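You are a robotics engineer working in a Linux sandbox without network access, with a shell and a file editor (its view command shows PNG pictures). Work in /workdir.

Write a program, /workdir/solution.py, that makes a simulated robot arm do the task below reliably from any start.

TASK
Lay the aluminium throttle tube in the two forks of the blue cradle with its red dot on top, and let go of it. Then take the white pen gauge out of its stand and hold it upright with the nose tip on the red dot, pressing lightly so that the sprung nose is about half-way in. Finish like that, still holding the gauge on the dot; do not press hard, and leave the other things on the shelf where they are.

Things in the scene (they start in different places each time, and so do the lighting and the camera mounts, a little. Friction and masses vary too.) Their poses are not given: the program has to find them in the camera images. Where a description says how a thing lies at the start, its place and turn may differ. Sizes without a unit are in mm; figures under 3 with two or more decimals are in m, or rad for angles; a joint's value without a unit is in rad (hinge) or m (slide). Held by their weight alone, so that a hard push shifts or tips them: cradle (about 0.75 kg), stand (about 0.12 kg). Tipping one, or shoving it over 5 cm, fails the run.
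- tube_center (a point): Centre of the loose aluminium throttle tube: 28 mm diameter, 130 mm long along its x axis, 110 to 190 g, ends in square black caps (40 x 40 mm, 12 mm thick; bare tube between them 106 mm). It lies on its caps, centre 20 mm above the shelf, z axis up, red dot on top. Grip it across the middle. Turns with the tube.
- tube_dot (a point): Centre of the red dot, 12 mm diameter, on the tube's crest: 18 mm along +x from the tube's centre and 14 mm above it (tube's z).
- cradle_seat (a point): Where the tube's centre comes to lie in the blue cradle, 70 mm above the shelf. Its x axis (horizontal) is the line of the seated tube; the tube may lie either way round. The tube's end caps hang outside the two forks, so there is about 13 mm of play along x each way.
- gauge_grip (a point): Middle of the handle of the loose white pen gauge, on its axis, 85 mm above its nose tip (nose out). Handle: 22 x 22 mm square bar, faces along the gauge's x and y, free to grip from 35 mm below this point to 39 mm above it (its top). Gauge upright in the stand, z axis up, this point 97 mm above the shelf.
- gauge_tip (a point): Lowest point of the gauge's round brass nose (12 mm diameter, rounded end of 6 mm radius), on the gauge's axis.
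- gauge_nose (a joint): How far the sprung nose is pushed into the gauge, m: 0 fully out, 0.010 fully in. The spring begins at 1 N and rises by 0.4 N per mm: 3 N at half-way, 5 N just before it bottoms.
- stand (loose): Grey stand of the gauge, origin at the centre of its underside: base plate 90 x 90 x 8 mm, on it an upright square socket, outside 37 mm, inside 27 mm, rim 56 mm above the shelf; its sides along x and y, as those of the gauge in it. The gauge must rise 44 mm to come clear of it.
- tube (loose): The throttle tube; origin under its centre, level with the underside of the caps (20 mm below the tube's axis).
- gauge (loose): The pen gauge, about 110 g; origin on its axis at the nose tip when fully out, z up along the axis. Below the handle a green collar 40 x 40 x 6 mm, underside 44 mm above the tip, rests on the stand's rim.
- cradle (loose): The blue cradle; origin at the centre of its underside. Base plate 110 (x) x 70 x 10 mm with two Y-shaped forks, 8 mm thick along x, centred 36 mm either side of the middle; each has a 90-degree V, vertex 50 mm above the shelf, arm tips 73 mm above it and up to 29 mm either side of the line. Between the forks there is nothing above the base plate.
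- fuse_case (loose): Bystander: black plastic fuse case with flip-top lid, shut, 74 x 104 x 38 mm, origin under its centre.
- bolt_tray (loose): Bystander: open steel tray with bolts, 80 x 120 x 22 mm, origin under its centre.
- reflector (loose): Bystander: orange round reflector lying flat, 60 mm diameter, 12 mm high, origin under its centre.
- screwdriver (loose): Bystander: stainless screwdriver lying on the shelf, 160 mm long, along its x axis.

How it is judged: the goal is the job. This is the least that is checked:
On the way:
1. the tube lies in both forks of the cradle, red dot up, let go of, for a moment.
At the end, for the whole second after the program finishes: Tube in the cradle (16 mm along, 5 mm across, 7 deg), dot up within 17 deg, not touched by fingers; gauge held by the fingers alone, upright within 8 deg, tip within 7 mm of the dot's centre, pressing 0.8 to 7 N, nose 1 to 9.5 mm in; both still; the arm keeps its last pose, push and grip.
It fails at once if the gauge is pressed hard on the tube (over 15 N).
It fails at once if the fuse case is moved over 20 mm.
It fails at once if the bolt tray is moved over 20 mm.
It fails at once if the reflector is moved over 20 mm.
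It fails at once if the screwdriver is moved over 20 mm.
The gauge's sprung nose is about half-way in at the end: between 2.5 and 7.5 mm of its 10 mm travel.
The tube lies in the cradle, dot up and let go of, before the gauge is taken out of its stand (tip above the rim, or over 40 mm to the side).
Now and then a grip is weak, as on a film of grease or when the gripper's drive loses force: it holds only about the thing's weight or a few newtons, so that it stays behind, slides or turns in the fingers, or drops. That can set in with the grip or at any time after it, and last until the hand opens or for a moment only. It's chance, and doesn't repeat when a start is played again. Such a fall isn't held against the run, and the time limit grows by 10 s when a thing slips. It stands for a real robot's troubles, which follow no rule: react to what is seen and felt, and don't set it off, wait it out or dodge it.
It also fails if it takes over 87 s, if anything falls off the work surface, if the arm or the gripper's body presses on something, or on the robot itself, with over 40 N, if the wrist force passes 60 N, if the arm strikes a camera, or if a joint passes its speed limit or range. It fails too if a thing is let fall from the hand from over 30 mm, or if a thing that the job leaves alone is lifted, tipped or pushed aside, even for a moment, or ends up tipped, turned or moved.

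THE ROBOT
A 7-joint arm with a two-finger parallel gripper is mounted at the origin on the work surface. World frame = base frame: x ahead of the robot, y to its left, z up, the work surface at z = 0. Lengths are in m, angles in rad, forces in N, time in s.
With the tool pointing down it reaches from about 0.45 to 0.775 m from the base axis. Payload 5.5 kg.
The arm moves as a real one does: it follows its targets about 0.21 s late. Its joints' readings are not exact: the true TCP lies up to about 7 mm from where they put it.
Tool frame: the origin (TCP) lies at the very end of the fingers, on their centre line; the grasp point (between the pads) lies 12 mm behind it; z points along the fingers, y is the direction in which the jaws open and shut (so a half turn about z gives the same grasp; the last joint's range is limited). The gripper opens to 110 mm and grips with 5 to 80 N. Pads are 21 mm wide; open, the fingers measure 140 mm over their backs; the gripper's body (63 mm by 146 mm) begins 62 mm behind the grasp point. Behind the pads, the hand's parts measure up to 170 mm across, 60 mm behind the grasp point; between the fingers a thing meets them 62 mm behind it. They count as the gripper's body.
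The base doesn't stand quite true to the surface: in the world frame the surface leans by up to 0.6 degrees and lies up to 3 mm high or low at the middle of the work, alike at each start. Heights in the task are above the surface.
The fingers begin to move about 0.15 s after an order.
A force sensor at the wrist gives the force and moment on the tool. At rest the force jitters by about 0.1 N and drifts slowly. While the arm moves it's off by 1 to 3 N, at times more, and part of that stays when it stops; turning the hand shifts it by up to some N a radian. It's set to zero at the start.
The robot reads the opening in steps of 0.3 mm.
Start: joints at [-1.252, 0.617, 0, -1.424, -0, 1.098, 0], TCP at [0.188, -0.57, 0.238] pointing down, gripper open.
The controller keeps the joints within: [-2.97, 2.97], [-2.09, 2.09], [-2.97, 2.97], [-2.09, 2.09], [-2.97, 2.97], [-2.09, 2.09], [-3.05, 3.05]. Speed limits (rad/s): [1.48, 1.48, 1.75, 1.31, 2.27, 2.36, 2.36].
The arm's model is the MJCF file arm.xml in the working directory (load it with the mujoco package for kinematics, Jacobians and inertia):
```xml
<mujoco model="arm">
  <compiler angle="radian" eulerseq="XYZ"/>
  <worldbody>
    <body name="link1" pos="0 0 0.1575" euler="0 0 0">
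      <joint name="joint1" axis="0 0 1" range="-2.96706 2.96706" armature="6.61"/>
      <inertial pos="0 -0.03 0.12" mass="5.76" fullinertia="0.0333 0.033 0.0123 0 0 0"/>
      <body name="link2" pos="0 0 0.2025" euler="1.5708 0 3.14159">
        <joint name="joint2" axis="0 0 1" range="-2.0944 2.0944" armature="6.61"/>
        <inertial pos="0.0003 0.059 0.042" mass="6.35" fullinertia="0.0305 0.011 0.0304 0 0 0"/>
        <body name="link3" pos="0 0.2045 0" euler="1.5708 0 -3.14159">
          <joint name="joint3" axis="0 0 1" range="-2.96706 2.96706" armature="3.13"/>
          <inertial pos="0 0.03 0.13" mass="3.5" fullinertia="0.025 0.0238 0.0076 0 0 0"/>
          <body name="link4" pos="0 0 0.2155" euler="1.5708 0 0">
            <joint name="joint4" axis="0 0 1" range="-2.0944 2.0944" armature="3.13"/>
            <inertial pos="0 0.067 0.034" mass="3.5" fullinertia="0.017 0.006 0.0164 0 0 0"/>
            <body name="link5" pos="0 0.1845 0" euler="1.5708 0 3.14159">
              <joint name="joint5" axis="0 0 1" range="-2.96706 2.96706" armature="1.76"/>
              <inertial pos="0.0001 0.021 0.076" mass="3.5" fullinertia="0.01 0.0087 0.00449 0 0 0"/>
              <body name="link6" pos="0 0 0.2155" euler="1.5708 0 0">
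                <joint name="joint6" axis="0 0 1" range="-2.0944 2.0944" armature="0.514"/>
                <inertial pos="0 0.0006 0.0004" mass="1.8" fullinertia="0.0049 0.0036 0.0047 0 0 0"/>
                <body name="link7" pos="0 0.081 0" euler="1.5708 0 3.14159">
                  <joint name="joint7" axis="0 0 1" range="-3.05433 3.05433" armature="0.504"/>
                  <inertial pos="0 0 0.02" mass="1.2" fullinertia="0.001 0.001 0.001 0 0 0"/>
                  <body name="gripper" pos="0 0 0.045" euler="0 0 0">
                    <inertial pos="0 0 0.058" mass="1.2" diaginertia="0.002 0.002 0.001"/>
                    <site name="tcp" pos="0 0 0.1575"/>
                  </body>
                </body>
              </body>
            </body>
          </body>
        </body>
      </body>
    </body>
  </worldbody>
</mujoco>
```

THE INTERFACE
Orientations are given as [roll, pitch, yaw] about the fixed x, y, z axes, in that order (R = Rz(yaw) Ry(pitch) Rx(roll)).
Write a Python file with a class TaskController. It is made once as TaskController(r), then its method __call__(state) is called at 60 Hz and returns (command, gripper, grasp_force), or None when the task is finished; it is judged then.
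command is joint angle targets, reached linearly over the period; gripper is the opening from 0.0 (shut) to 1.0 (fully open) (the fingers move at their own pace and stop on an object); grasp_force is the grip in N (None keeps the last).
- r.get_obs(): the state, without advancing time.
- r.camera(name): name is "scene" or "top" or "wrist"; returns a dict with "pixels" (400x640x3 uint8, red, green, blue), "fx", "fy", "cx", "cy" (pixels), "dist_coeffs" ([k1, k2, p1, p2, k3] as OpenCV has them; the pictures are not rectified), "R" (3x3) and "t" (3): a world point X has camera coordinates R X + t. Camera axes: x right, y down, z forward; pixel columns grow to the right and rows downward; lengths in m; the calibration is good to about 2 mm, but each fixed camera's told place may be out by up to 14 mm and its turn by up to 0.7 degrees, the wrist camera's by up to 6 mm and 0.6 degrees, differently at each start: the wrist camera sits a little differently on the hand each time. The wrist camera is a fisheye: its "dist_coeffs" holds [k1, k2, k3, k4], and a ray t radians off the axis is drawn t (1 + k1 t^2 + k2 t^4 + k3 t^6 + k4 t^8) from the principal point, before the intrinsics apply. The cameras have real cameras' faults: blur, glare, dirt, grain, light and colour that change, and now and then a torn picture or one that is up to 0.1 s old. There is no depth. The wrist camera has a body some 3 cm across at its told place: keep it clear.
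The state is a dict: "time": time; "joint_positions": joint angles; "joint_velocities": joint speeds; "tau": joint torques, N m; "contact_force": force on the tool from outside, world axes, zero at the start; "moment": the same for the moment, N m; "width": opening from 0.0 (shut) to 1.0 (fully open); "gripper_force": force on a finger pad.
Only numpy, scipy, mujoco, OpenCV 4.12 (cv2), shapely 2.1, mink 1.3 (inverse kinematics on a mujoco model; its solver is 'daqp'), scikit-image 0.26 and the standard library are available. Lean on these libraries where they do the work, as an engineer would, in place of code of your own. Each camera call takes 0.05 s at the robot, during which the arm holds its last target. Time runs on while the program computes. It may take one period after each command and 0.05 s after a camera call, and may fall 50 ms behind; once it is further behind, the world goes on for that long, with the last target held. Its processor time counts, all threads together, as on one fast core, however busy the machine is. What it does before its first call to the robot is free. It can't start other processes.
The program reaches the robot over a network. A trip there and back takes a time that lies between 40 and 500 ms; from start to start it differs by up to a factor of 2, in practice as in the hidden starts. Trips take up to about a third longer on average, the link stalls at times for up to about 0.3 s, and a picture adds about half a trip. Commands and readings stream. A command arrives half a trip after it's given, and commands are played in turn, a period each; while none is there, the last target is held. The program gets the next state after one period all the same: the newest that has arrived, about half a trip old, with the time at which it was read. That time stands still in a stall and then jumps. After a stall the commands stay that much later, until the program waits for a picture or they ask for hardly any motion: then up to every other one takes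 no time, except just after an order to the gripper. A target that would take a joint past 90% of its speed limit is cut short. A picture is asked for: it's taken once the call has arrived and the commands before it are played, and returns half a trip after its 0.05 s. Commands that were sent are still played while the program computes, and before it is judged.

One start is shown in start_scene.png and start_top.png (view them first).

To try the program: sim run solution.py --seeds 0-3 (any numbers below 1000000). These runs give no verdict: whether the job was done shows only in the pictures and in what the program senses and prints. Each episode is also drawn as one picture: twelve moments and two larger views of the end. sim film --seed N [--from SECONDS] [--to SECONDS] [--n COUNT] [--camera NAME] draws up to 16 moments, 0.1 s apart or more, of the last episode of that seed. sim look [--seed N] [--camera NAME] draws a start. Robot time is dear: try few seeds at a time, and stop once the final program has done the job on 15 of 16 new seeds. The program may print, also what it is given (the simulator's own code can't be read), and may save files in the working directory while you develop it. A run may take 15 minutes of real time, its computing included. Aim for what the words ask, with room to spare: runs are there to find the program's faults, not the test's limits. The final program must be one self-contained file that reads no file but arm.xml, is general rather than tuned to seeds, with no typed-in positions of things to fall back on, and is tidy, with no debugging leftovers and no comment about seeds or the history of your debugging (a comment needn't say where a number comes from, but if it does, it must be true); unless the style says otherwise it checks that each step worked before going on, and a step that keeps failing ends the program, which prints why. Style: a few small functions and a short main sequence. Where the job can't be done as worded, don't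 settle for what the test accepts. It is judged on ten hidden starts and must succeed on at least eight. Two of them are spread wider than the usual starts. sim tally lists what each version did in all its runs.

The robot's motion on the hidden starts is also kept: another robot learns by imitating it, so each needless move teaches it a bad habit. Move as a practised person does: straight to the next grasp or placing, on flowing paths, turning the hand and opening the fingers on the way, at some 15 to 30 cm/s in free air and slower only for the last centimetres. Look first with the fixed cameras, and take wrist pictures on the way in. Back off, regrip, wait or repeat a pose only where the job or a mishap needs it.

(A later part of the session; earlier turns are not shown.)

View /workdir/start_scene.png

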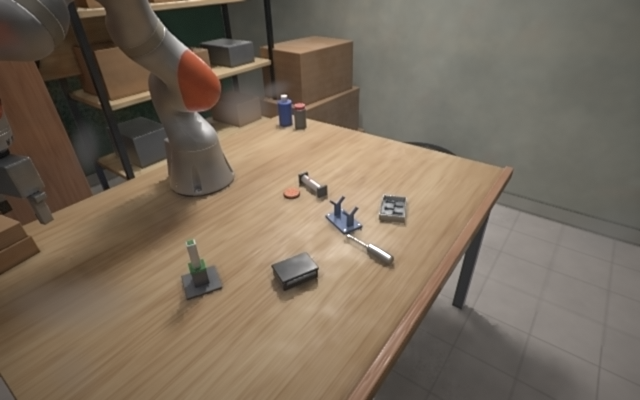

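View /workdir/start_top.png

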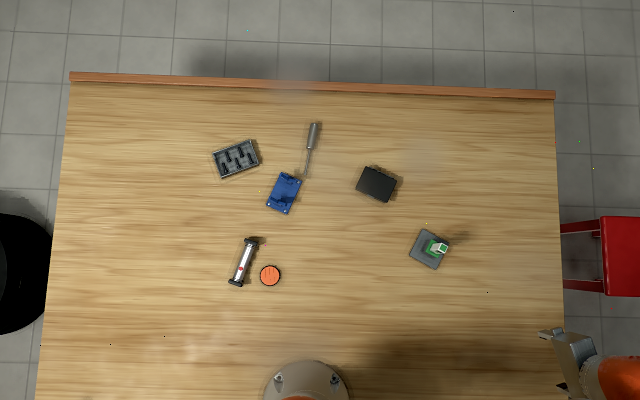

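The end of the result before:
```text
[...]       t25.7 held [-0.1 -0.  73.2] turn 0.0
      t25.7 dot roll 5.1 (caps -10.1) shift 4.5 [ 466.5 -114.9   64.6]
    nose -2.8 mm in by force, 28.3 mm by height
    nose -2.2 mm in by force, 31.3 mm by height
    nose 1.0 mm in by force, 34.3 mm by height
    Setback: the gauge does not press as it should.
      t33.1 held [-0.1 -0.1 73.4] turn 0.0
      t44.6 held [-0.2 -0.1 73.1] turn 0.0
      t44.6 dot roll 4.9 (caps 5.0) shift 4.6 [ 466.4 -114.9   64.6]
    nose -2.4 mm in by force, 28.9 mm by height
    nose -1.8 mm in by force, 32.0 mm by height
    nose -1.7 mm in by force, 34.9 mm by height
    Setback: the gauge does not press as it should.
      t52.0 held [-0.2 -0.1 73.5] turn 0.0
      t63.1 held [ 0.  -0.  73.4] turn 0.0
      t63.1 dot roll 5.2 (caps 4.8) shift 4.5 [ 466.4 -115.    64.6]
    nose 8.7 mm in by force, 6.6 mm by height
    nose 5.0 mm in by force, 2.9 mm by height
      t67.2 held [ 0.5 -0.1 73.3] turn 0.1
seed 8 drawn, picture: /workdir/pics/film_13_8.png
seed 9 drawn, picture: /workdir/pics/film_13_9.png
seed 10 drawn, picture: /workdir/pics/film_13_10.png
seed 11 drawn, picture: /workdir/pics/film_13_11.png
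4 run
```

```bash
cd /workdir; cat > dev/t2.py <<'E'
from show import *
ims=[]
for tag in sys.argv[1:]:
    D=load(tag); F=[f for f in D['fits'] if f['shot']['name']=='wrist' and 'tube' in f['poses']]
    last=[f for f in F if 'gauge' in f['others']][:1]
    for f in F[:4]+last:
        ims.append(overlay(V,V.View(f['shot'],f['T'],f['hand']),f['out'][0],f['others'],k=6,text='%s t%.1f %.2f'%(tag,f['shot']['time'],f['out'][1])))
montage(ims,5,size=(400,400))
E
python dev/t2.py 83330 40274 31793 82748
```

View /workdir/m.png

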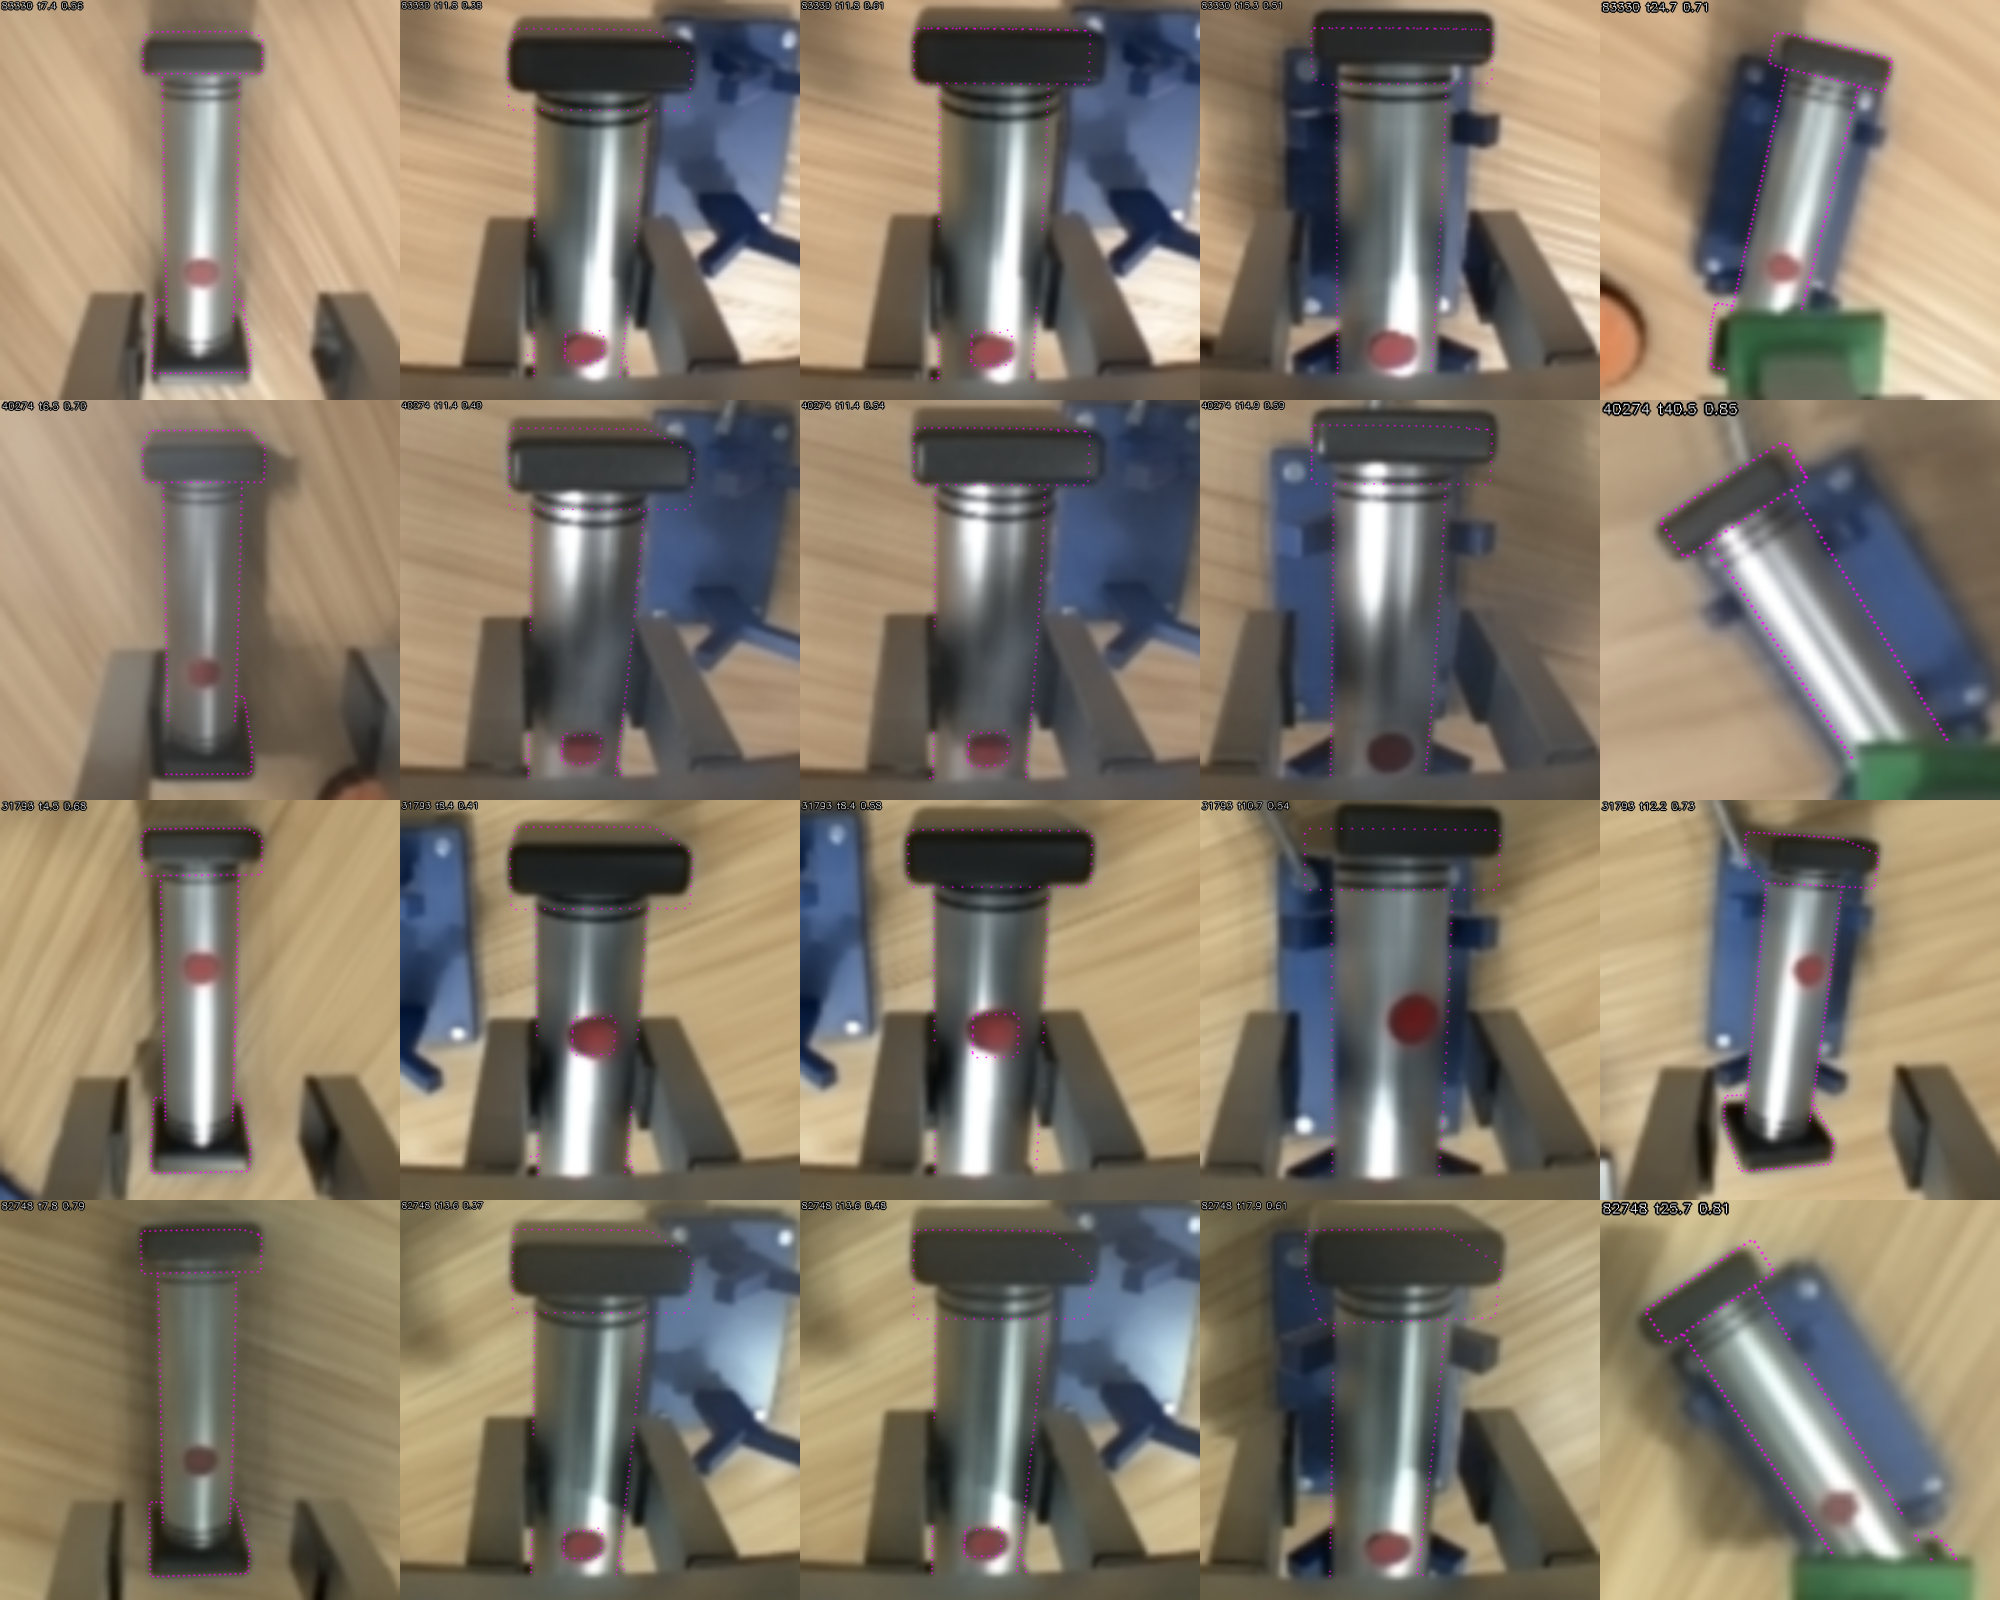

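```bash
cd /workdir; cat > dev/t4.py <<'E'
from show import *
from solution import *
ims=[]
for tag in sys.argv[1:]:
    D=load(tag); F=[f for f in D['fits'] if f['shot']['name']=='wrist' and 'tube' in f['poses']]
    for f,T in ((F[0],F[0]['out'][0]['tube']),(F[1],F[1]['poses']['tube'])):
        v=View(f['shot'],f['T'],f['hand'])
        if apply(inv(T),v.eye)[0]>0: T=T@turn(z=np.pi)
        y,x=np.mgrid[-25:25:.16,-78:78:.16]; z=np.where(np.abs(x)>52,20,np.sqrt(np.maximum(196-y**2,0)))
        im=cv2.remap(f['shot']['pixels'],v.project(apply(T,np.dstack([x,y,z])*MM)).astype(np.float32),None,cv2.INTER_CUBIC)[...,::-1].copy()
        for X in(-65,-53,-18,18,53,65): im[::4,int((X+78)/.16)]=(255,0,255)
        for Y in(-20,-14,0,14,20): im[int((Y+25)/.16),::6]=(255,0,255)
        ims.append(im)
montage(ims,2)
E
python dev/t4.py 83330 40274 31793 82748
```

View /workdir/m.png

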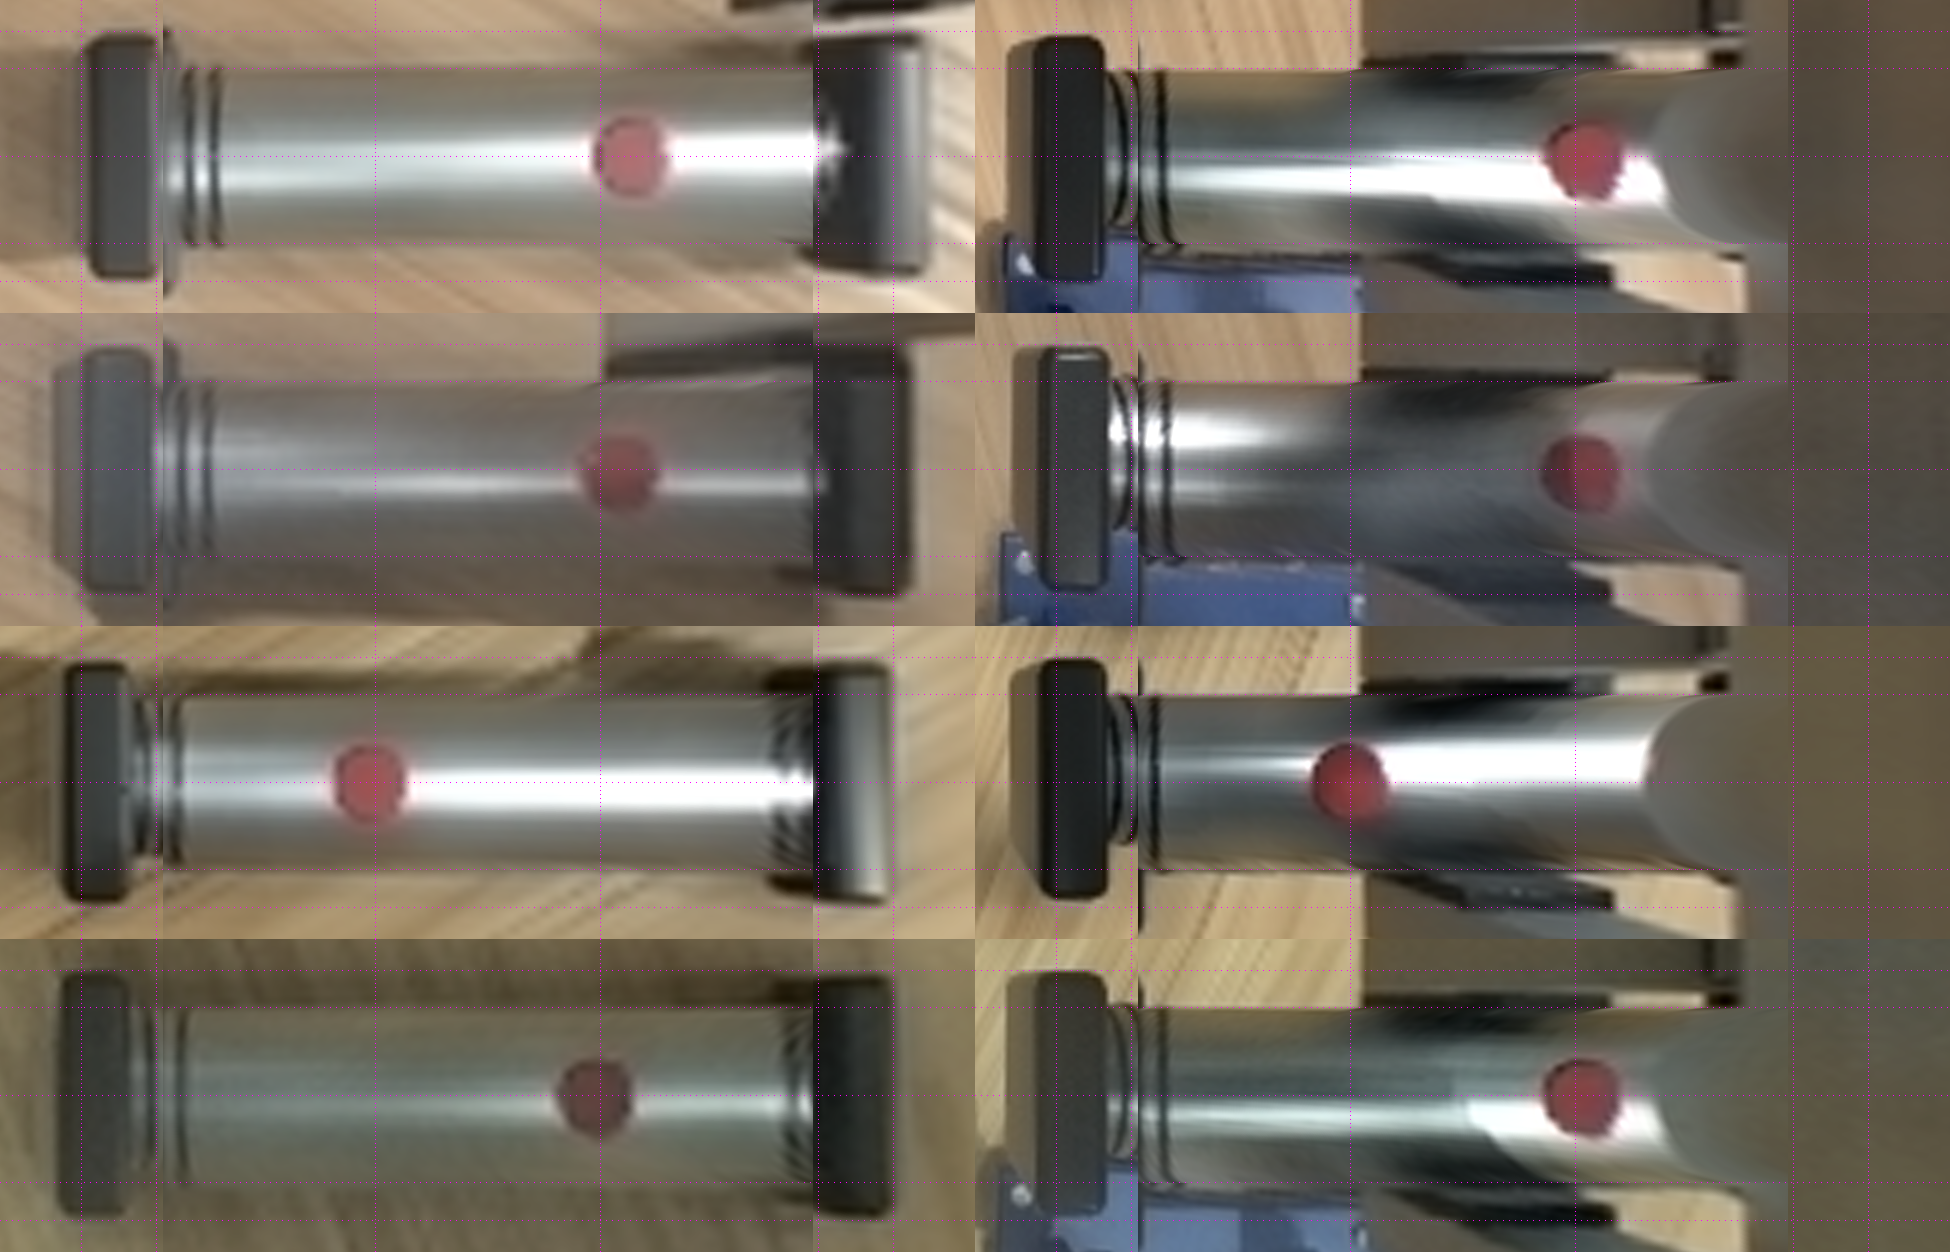

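```bash
cd /workdir; cat > dev/t5.py <<'E'
from show import *
from solution import *
ims=[];seen=set()
y,x=np.mgrid[-30:30:.1,-80:80:.1]
for fn in glob.glob('data/run_*.log'):
    if fn[:14] in seen: continue
    seen.add(fn[:14]); D=read(fn); sh=D['shots'][0]; v=View(sh,extrinsics(sh),{})
    T=detect(v,{'tube':LYING['tube']},{},WORK_AREA,np.pi)[0]['tube']; T=with_dot(v,T,{}) if 0 else T
    r=[-sample(v.features,v.project(apply(T,[[(s*.018,0,.014)]])))[0,0,2] for s in(1,-1)]
    if r[1]>r[0]: T=T@turn(z=np.pi)
    im=cv2.remap(sh['pixels'],v.project(apply(T,np.dstack([x,y,0*x+17])*MM)).astype(np.float32),None,cv2.INTER_CUBIC)[...,::-1].astype(float)
    ims.append(im/im[:50].mean()*150)
im=np.clip(np.mean(ims,0),0,255).astype(np.uint8)
out=[im]
D=load('31793'); f=[f for f in D['fits'] if abs(f['shot']['time']-12.2)<.1 and 'tube' in f['poses']][0]
for tag,t in (('40274',48.9),('31793',26.5),('83330',24.7)):
    f=[f for f in load(tag)['fits'] if abs(f['shot']['time']-t)<.1 and 'tube' in f['poses']][0]; v=View(f['shot'],f['T'],{}); T=f['out'][0]['tube']; print(apply(inv(T),v.eye))
    out.append(cv2.remap(f['shot']['pixels'],v.project(apply(T,np.dstack([x,y,0*x+17])*MM)).astype(np.float32),None,cv2.INTER_CUBIC)[...,::-1].copy())
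for im in out:
    for X in(-65,-53,-18,18,53,65): im[::4,int((X+80)/.1)]=(255,0,255)
    for Y in(-20,-14,0,14,20): im[int((Y+30)/.1),::6]=(255,0,255)
montage(out,2,size=(960,360))
E
python dev/t5.py
```

View /workdir/m.png

```text
[ 0.08286161 -0.02594406  0.21602235]
[0.10428606 0.00967624 0.27241209]
[-0.05858706 -0.04606457  0.26523611]
```

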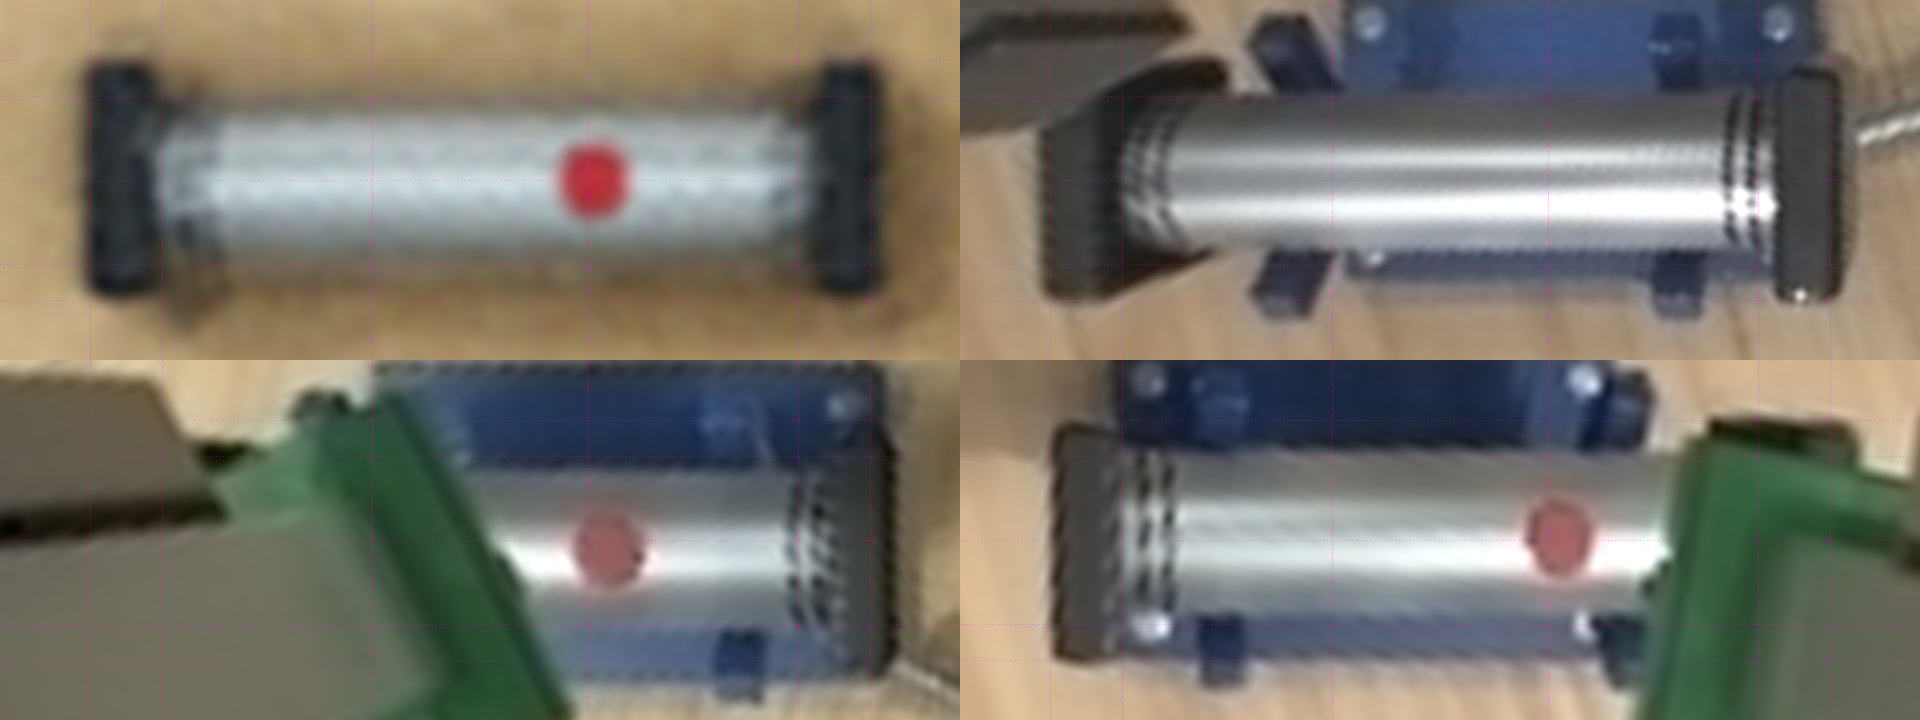

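```bash
cd /workdir; python - <<'E'
s=open('solution.py').read()
s=s.replace('''    "tube": [box((x, 0, 0), (12, 39, 39), BLACK) for x in (-59, 59)] + [box((0, 0, 0), (106, 28, 28), ALU, cylinder=True)],''',
'''    "tube": cap(-1) + cap(1) + [box((0, 0, 0), (111, 28, 28), ALU, cylinder=True)],''')
s=s.replace('''def fork(x):''','''def cap(side):
    """An end cap as it shows in pictures: its outer face mirrors the shelf."""
    return [box((side * 60.7, 0, 0), (11, 39, 39), BLACK), box((side * 66.2, 0, 0), (0.1, 38, 38), SHEEN)]


def fork(x):''')
s=s.replace("WOOD, BLUE, GREEN, RED = (190, 155, 110), (40, 75, 145), (55, 150, 70), (180, 50, 55)","WOOD, SHEEN, BLUE, GREEN, RED = (190, 155, 110), (115, 98, 75), (40, 75, 145), (55, 150, 70), (180, 50, 55)")
s=s.replace("(norm(step, axis=1) > 30)","(norm(step, axis=1) > 27)")
s=s.replace('''which is taken to be underneath if it is not seen."""''','''or None if that is not seen."""''')
s=s.replace('''    red = -sample(view.features, view.project(skin))[..., 2] * seen * (np.abs(angle) < 75 * DEG)
''','''    colour = sample(view.features, view.project(skin))
    red = -colour[..., 2] / (colour[..., 0] + 20) * seen * (np.abs(angle) < 75 * DEG)
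''')
s=s.replace('''    if blurred[peak] < 10:
        return tube @ turn(x=np.round(facing / (np.pi / 2) + 2) * np.pi / 2)
''','''    LAST[:]=[blurred[peak]]
    if blurred[peak] < 0.12:
        return None
''').replace("def with_dot","LAST=[]\ndef with_dot")
open('solution.py','w').write(s)
E
cat > dev/t6.py <<'E'
from show import *
from solution import *
ims=[]
for fn in sorted(glob.glob('data/run_*.log')):
    D=read(fn); F=[f for f in D['fits'] if f['shot']['name']=='wrist' and 'tube' in f['poses']]
    def vw(f): return View(f['shot'],f['T'],f.get('hand') or {k:f['others'][k] for k in('palm','left','right')})
    f=F[0]; v=vw(f); P,q=fit(v,f['poses'],{},f['frame'],(34,34,3,.5,.5,5)); T=P['tube']; T2=with_dot(v,T,{})
    P3,q3=refine(v,{'tube':T2,'dot':T2},{},T2,np.array([3*MM]*3+[3*DEG,.5*DEG,3*DEG])); T3=P3['tube']
    line='%s hover %.2f z%.1f shift%.1f roll%.1f red%.2f z%.1f |'%(fn[9:14],q,T[2,3]/MM,gap(T,T2)[0]/MM,dot_roll(T2)/DEG,LAST[0],T3[2,3]/MM)
    ims.append(overlay(V,v,P,k=6))
    L=D['log']; H=[l[2] for l in L if l[0]['width']*110<29][3]
    for dz,dp in((0,0),(8,0),(0,15),(-6,-25)):
        class R: holding='tube'; held=pose((0,0,-.012+dz*MM))@turn(y=dp*DEG)@pose((0,0,.012))@inv(H)@T2
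        truth=inv(H)@T2; v=vw(F[1]); fs=[]; _f=V.fit
        V.fit=lambda *a:(fs.append(_f(*a)),fs[-1])[1]
        P=in_hand(R,v); V.fit=_f
        line+=' %.2f/%.2f %s %.0f;'%(fs[0][1],fs[1][1],((R.held-truth)[[0,2],3]/MM).round(1),gap(R.held,truth)[1]/DEG)
        if dz==dp==0: ims.append(overlay(V,v,P,k=6))
    reds=[]
    for f in F[2:]:
        if 'dot' in f['poses']: continue
        with_dot(vw(f),f['out'][0]['tube'],{k:T for k,T in f['others'].items() if k=='gauge'}); reds.append(round(float(LAST[0]),2))
    print(line,reds)
montage(ims,6,size=(330,330))
E
python dev/t6.py; sim film --seed 9 --from 42 --to 49 --n 12
```

View /workdir/m.png

```text
13030 hover 0.93 z20.8 shift1.0 roll2.6 red0.40 z20.9 | 0.67/0.66 [-1.5  0.1] 0; 0.65/0.66 [-0.3  8.2] 0; 0.40/0.67 [-1.5 -0.8] 1; 0.26/0.66 [-1.7 -1.6] 1; [0.62, 0.21]
31793 hover 0.62 z20.9 shift0.7 roll1.2 red0.46 z21.2 | 0.70/0.67 [-0.9  0.3] 0; 0.69/0.73 [0.3 8. ] 0; 0.35/0.72 [-1.  -1.3] 1; 0.26/0.73 [-0.5  2.2] 1; [0.77, 0.47, 0.0, 0.65, 0.65, 0.65, 0.48, 0.0, 0.32, 0.32, 0.32, 0.32]
40274 hover 0.80 z21.4 shift1.5 roll-0.1 red0.27 z21.7 | 0.67/0.67 [-1.2 -0.4] 0; 0.54/0.67 [-1.5 -2.7] 0; 0.42/0.70 [-1.4 -2.3] 0; 0.29/0.68 [-1.5 -2.5] 0; [0.21, 0.11, 0.0, 0.07, 0.0, 0.0, 0.0, 0.0, 0.14, 0.48]
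43510 hover 0.93 z20.6 shift1.4 roll-1.9 red0.39 z20.8 | 0.65/0.68 [-0.9  0.1] 0; 0.65/0.68 [0.2 7.8] 0; 0.33/0.68 [-1.1 -0.8] 1; 0.25/0.67 [-0.9  0.6] 0; [0.52, 0.08]
52353 hover 0.72 z21.8 shift1.1 roll0.6 red0.53 z22.2 | 0.66/0.67 [-1.2  0.2] 0; 0.63/0.66 [-0.1  8.4] 0; 0.52/0.69 [-0.9 -0.1] 1; 0.26/0.58 [1.1 1.5] 5; [0.6, 0.2]
64252 hover 0.57 z20.0 shift2.5 roll-7.8 red0.16 z19.9 | 0.57/0.58 [-1.8  1.1] 0; 0.55/0.58 [-0.6  8. ] 0; 0.38/0.62 [-2.4 -2.2] 2; 0.15/0.60 [-1.7  1.7] 1; [0.38, 0.07]
82748 hover 0.96 z22.0 shift1.1 roll0.5 red0.23 z22.5 | 0.62/0.65 [-1.4  0.2] 0; 0.53/0.65 [-1.7 -1.4] 1; 0.33/0.65 [-1.6 -1. ] 1; 0.34/0.65 [-1.7 -1.6] 1; [0.46, 0.23, 0.2, 0.21]
83330 hover 0.69 z18.1 shift3.8 roll-0.6 red0.29 z19.6 | 0.36/0.70 [-3.9 -6. ] 1; 0.52/0.69 [-4.  -6.2] 1; 0.43/0.69 [-3.9 -5.6] 1; 0.35/0.70 [-4.  -6.2] 1; [0.45, 0.31, 0.3, 0.31, 0.31]
picture: /workdir/pics/part_0_9.png
```

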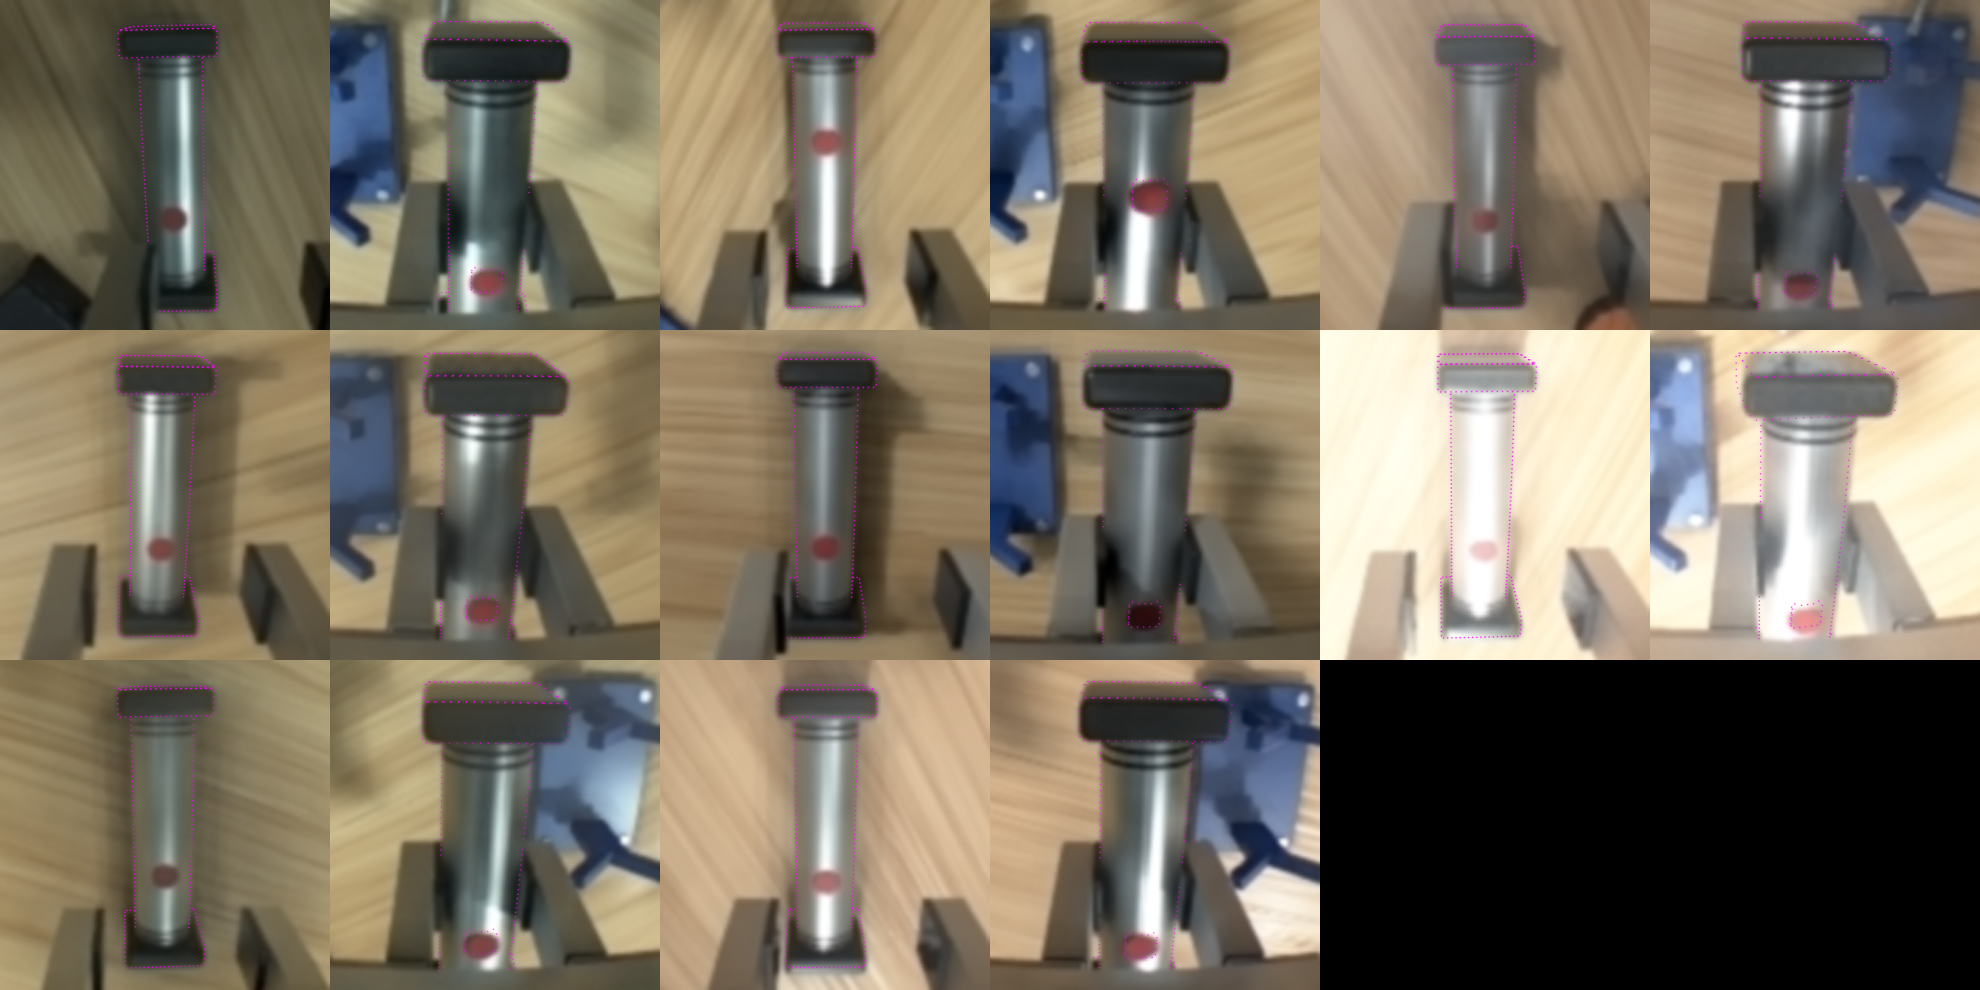

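```bash
cd /workdir; cat > dev/t7.py <<'E'
from show import *
D=load(sys.argv[1]); a,b=map(float,sys.argv[2:4])
L=[l for l in D['log'] if a<l[0]['time']<b]; t=np.array([l[0]['time'] for l in L])
plot(t,[('F',[l[0]['contact_force'] for l in L]),('z',[(l[2][2,3],l[3][2,3]) for l in L]),('w mm, grip',[(l[0]['width']*110,l[0]['gripper_force']) for l in L])],H=220,W=1500)
E
python dev/t7.py 40274 38 50
```

View /workdir/p.png

View /workdir/pics/part_0_9.png

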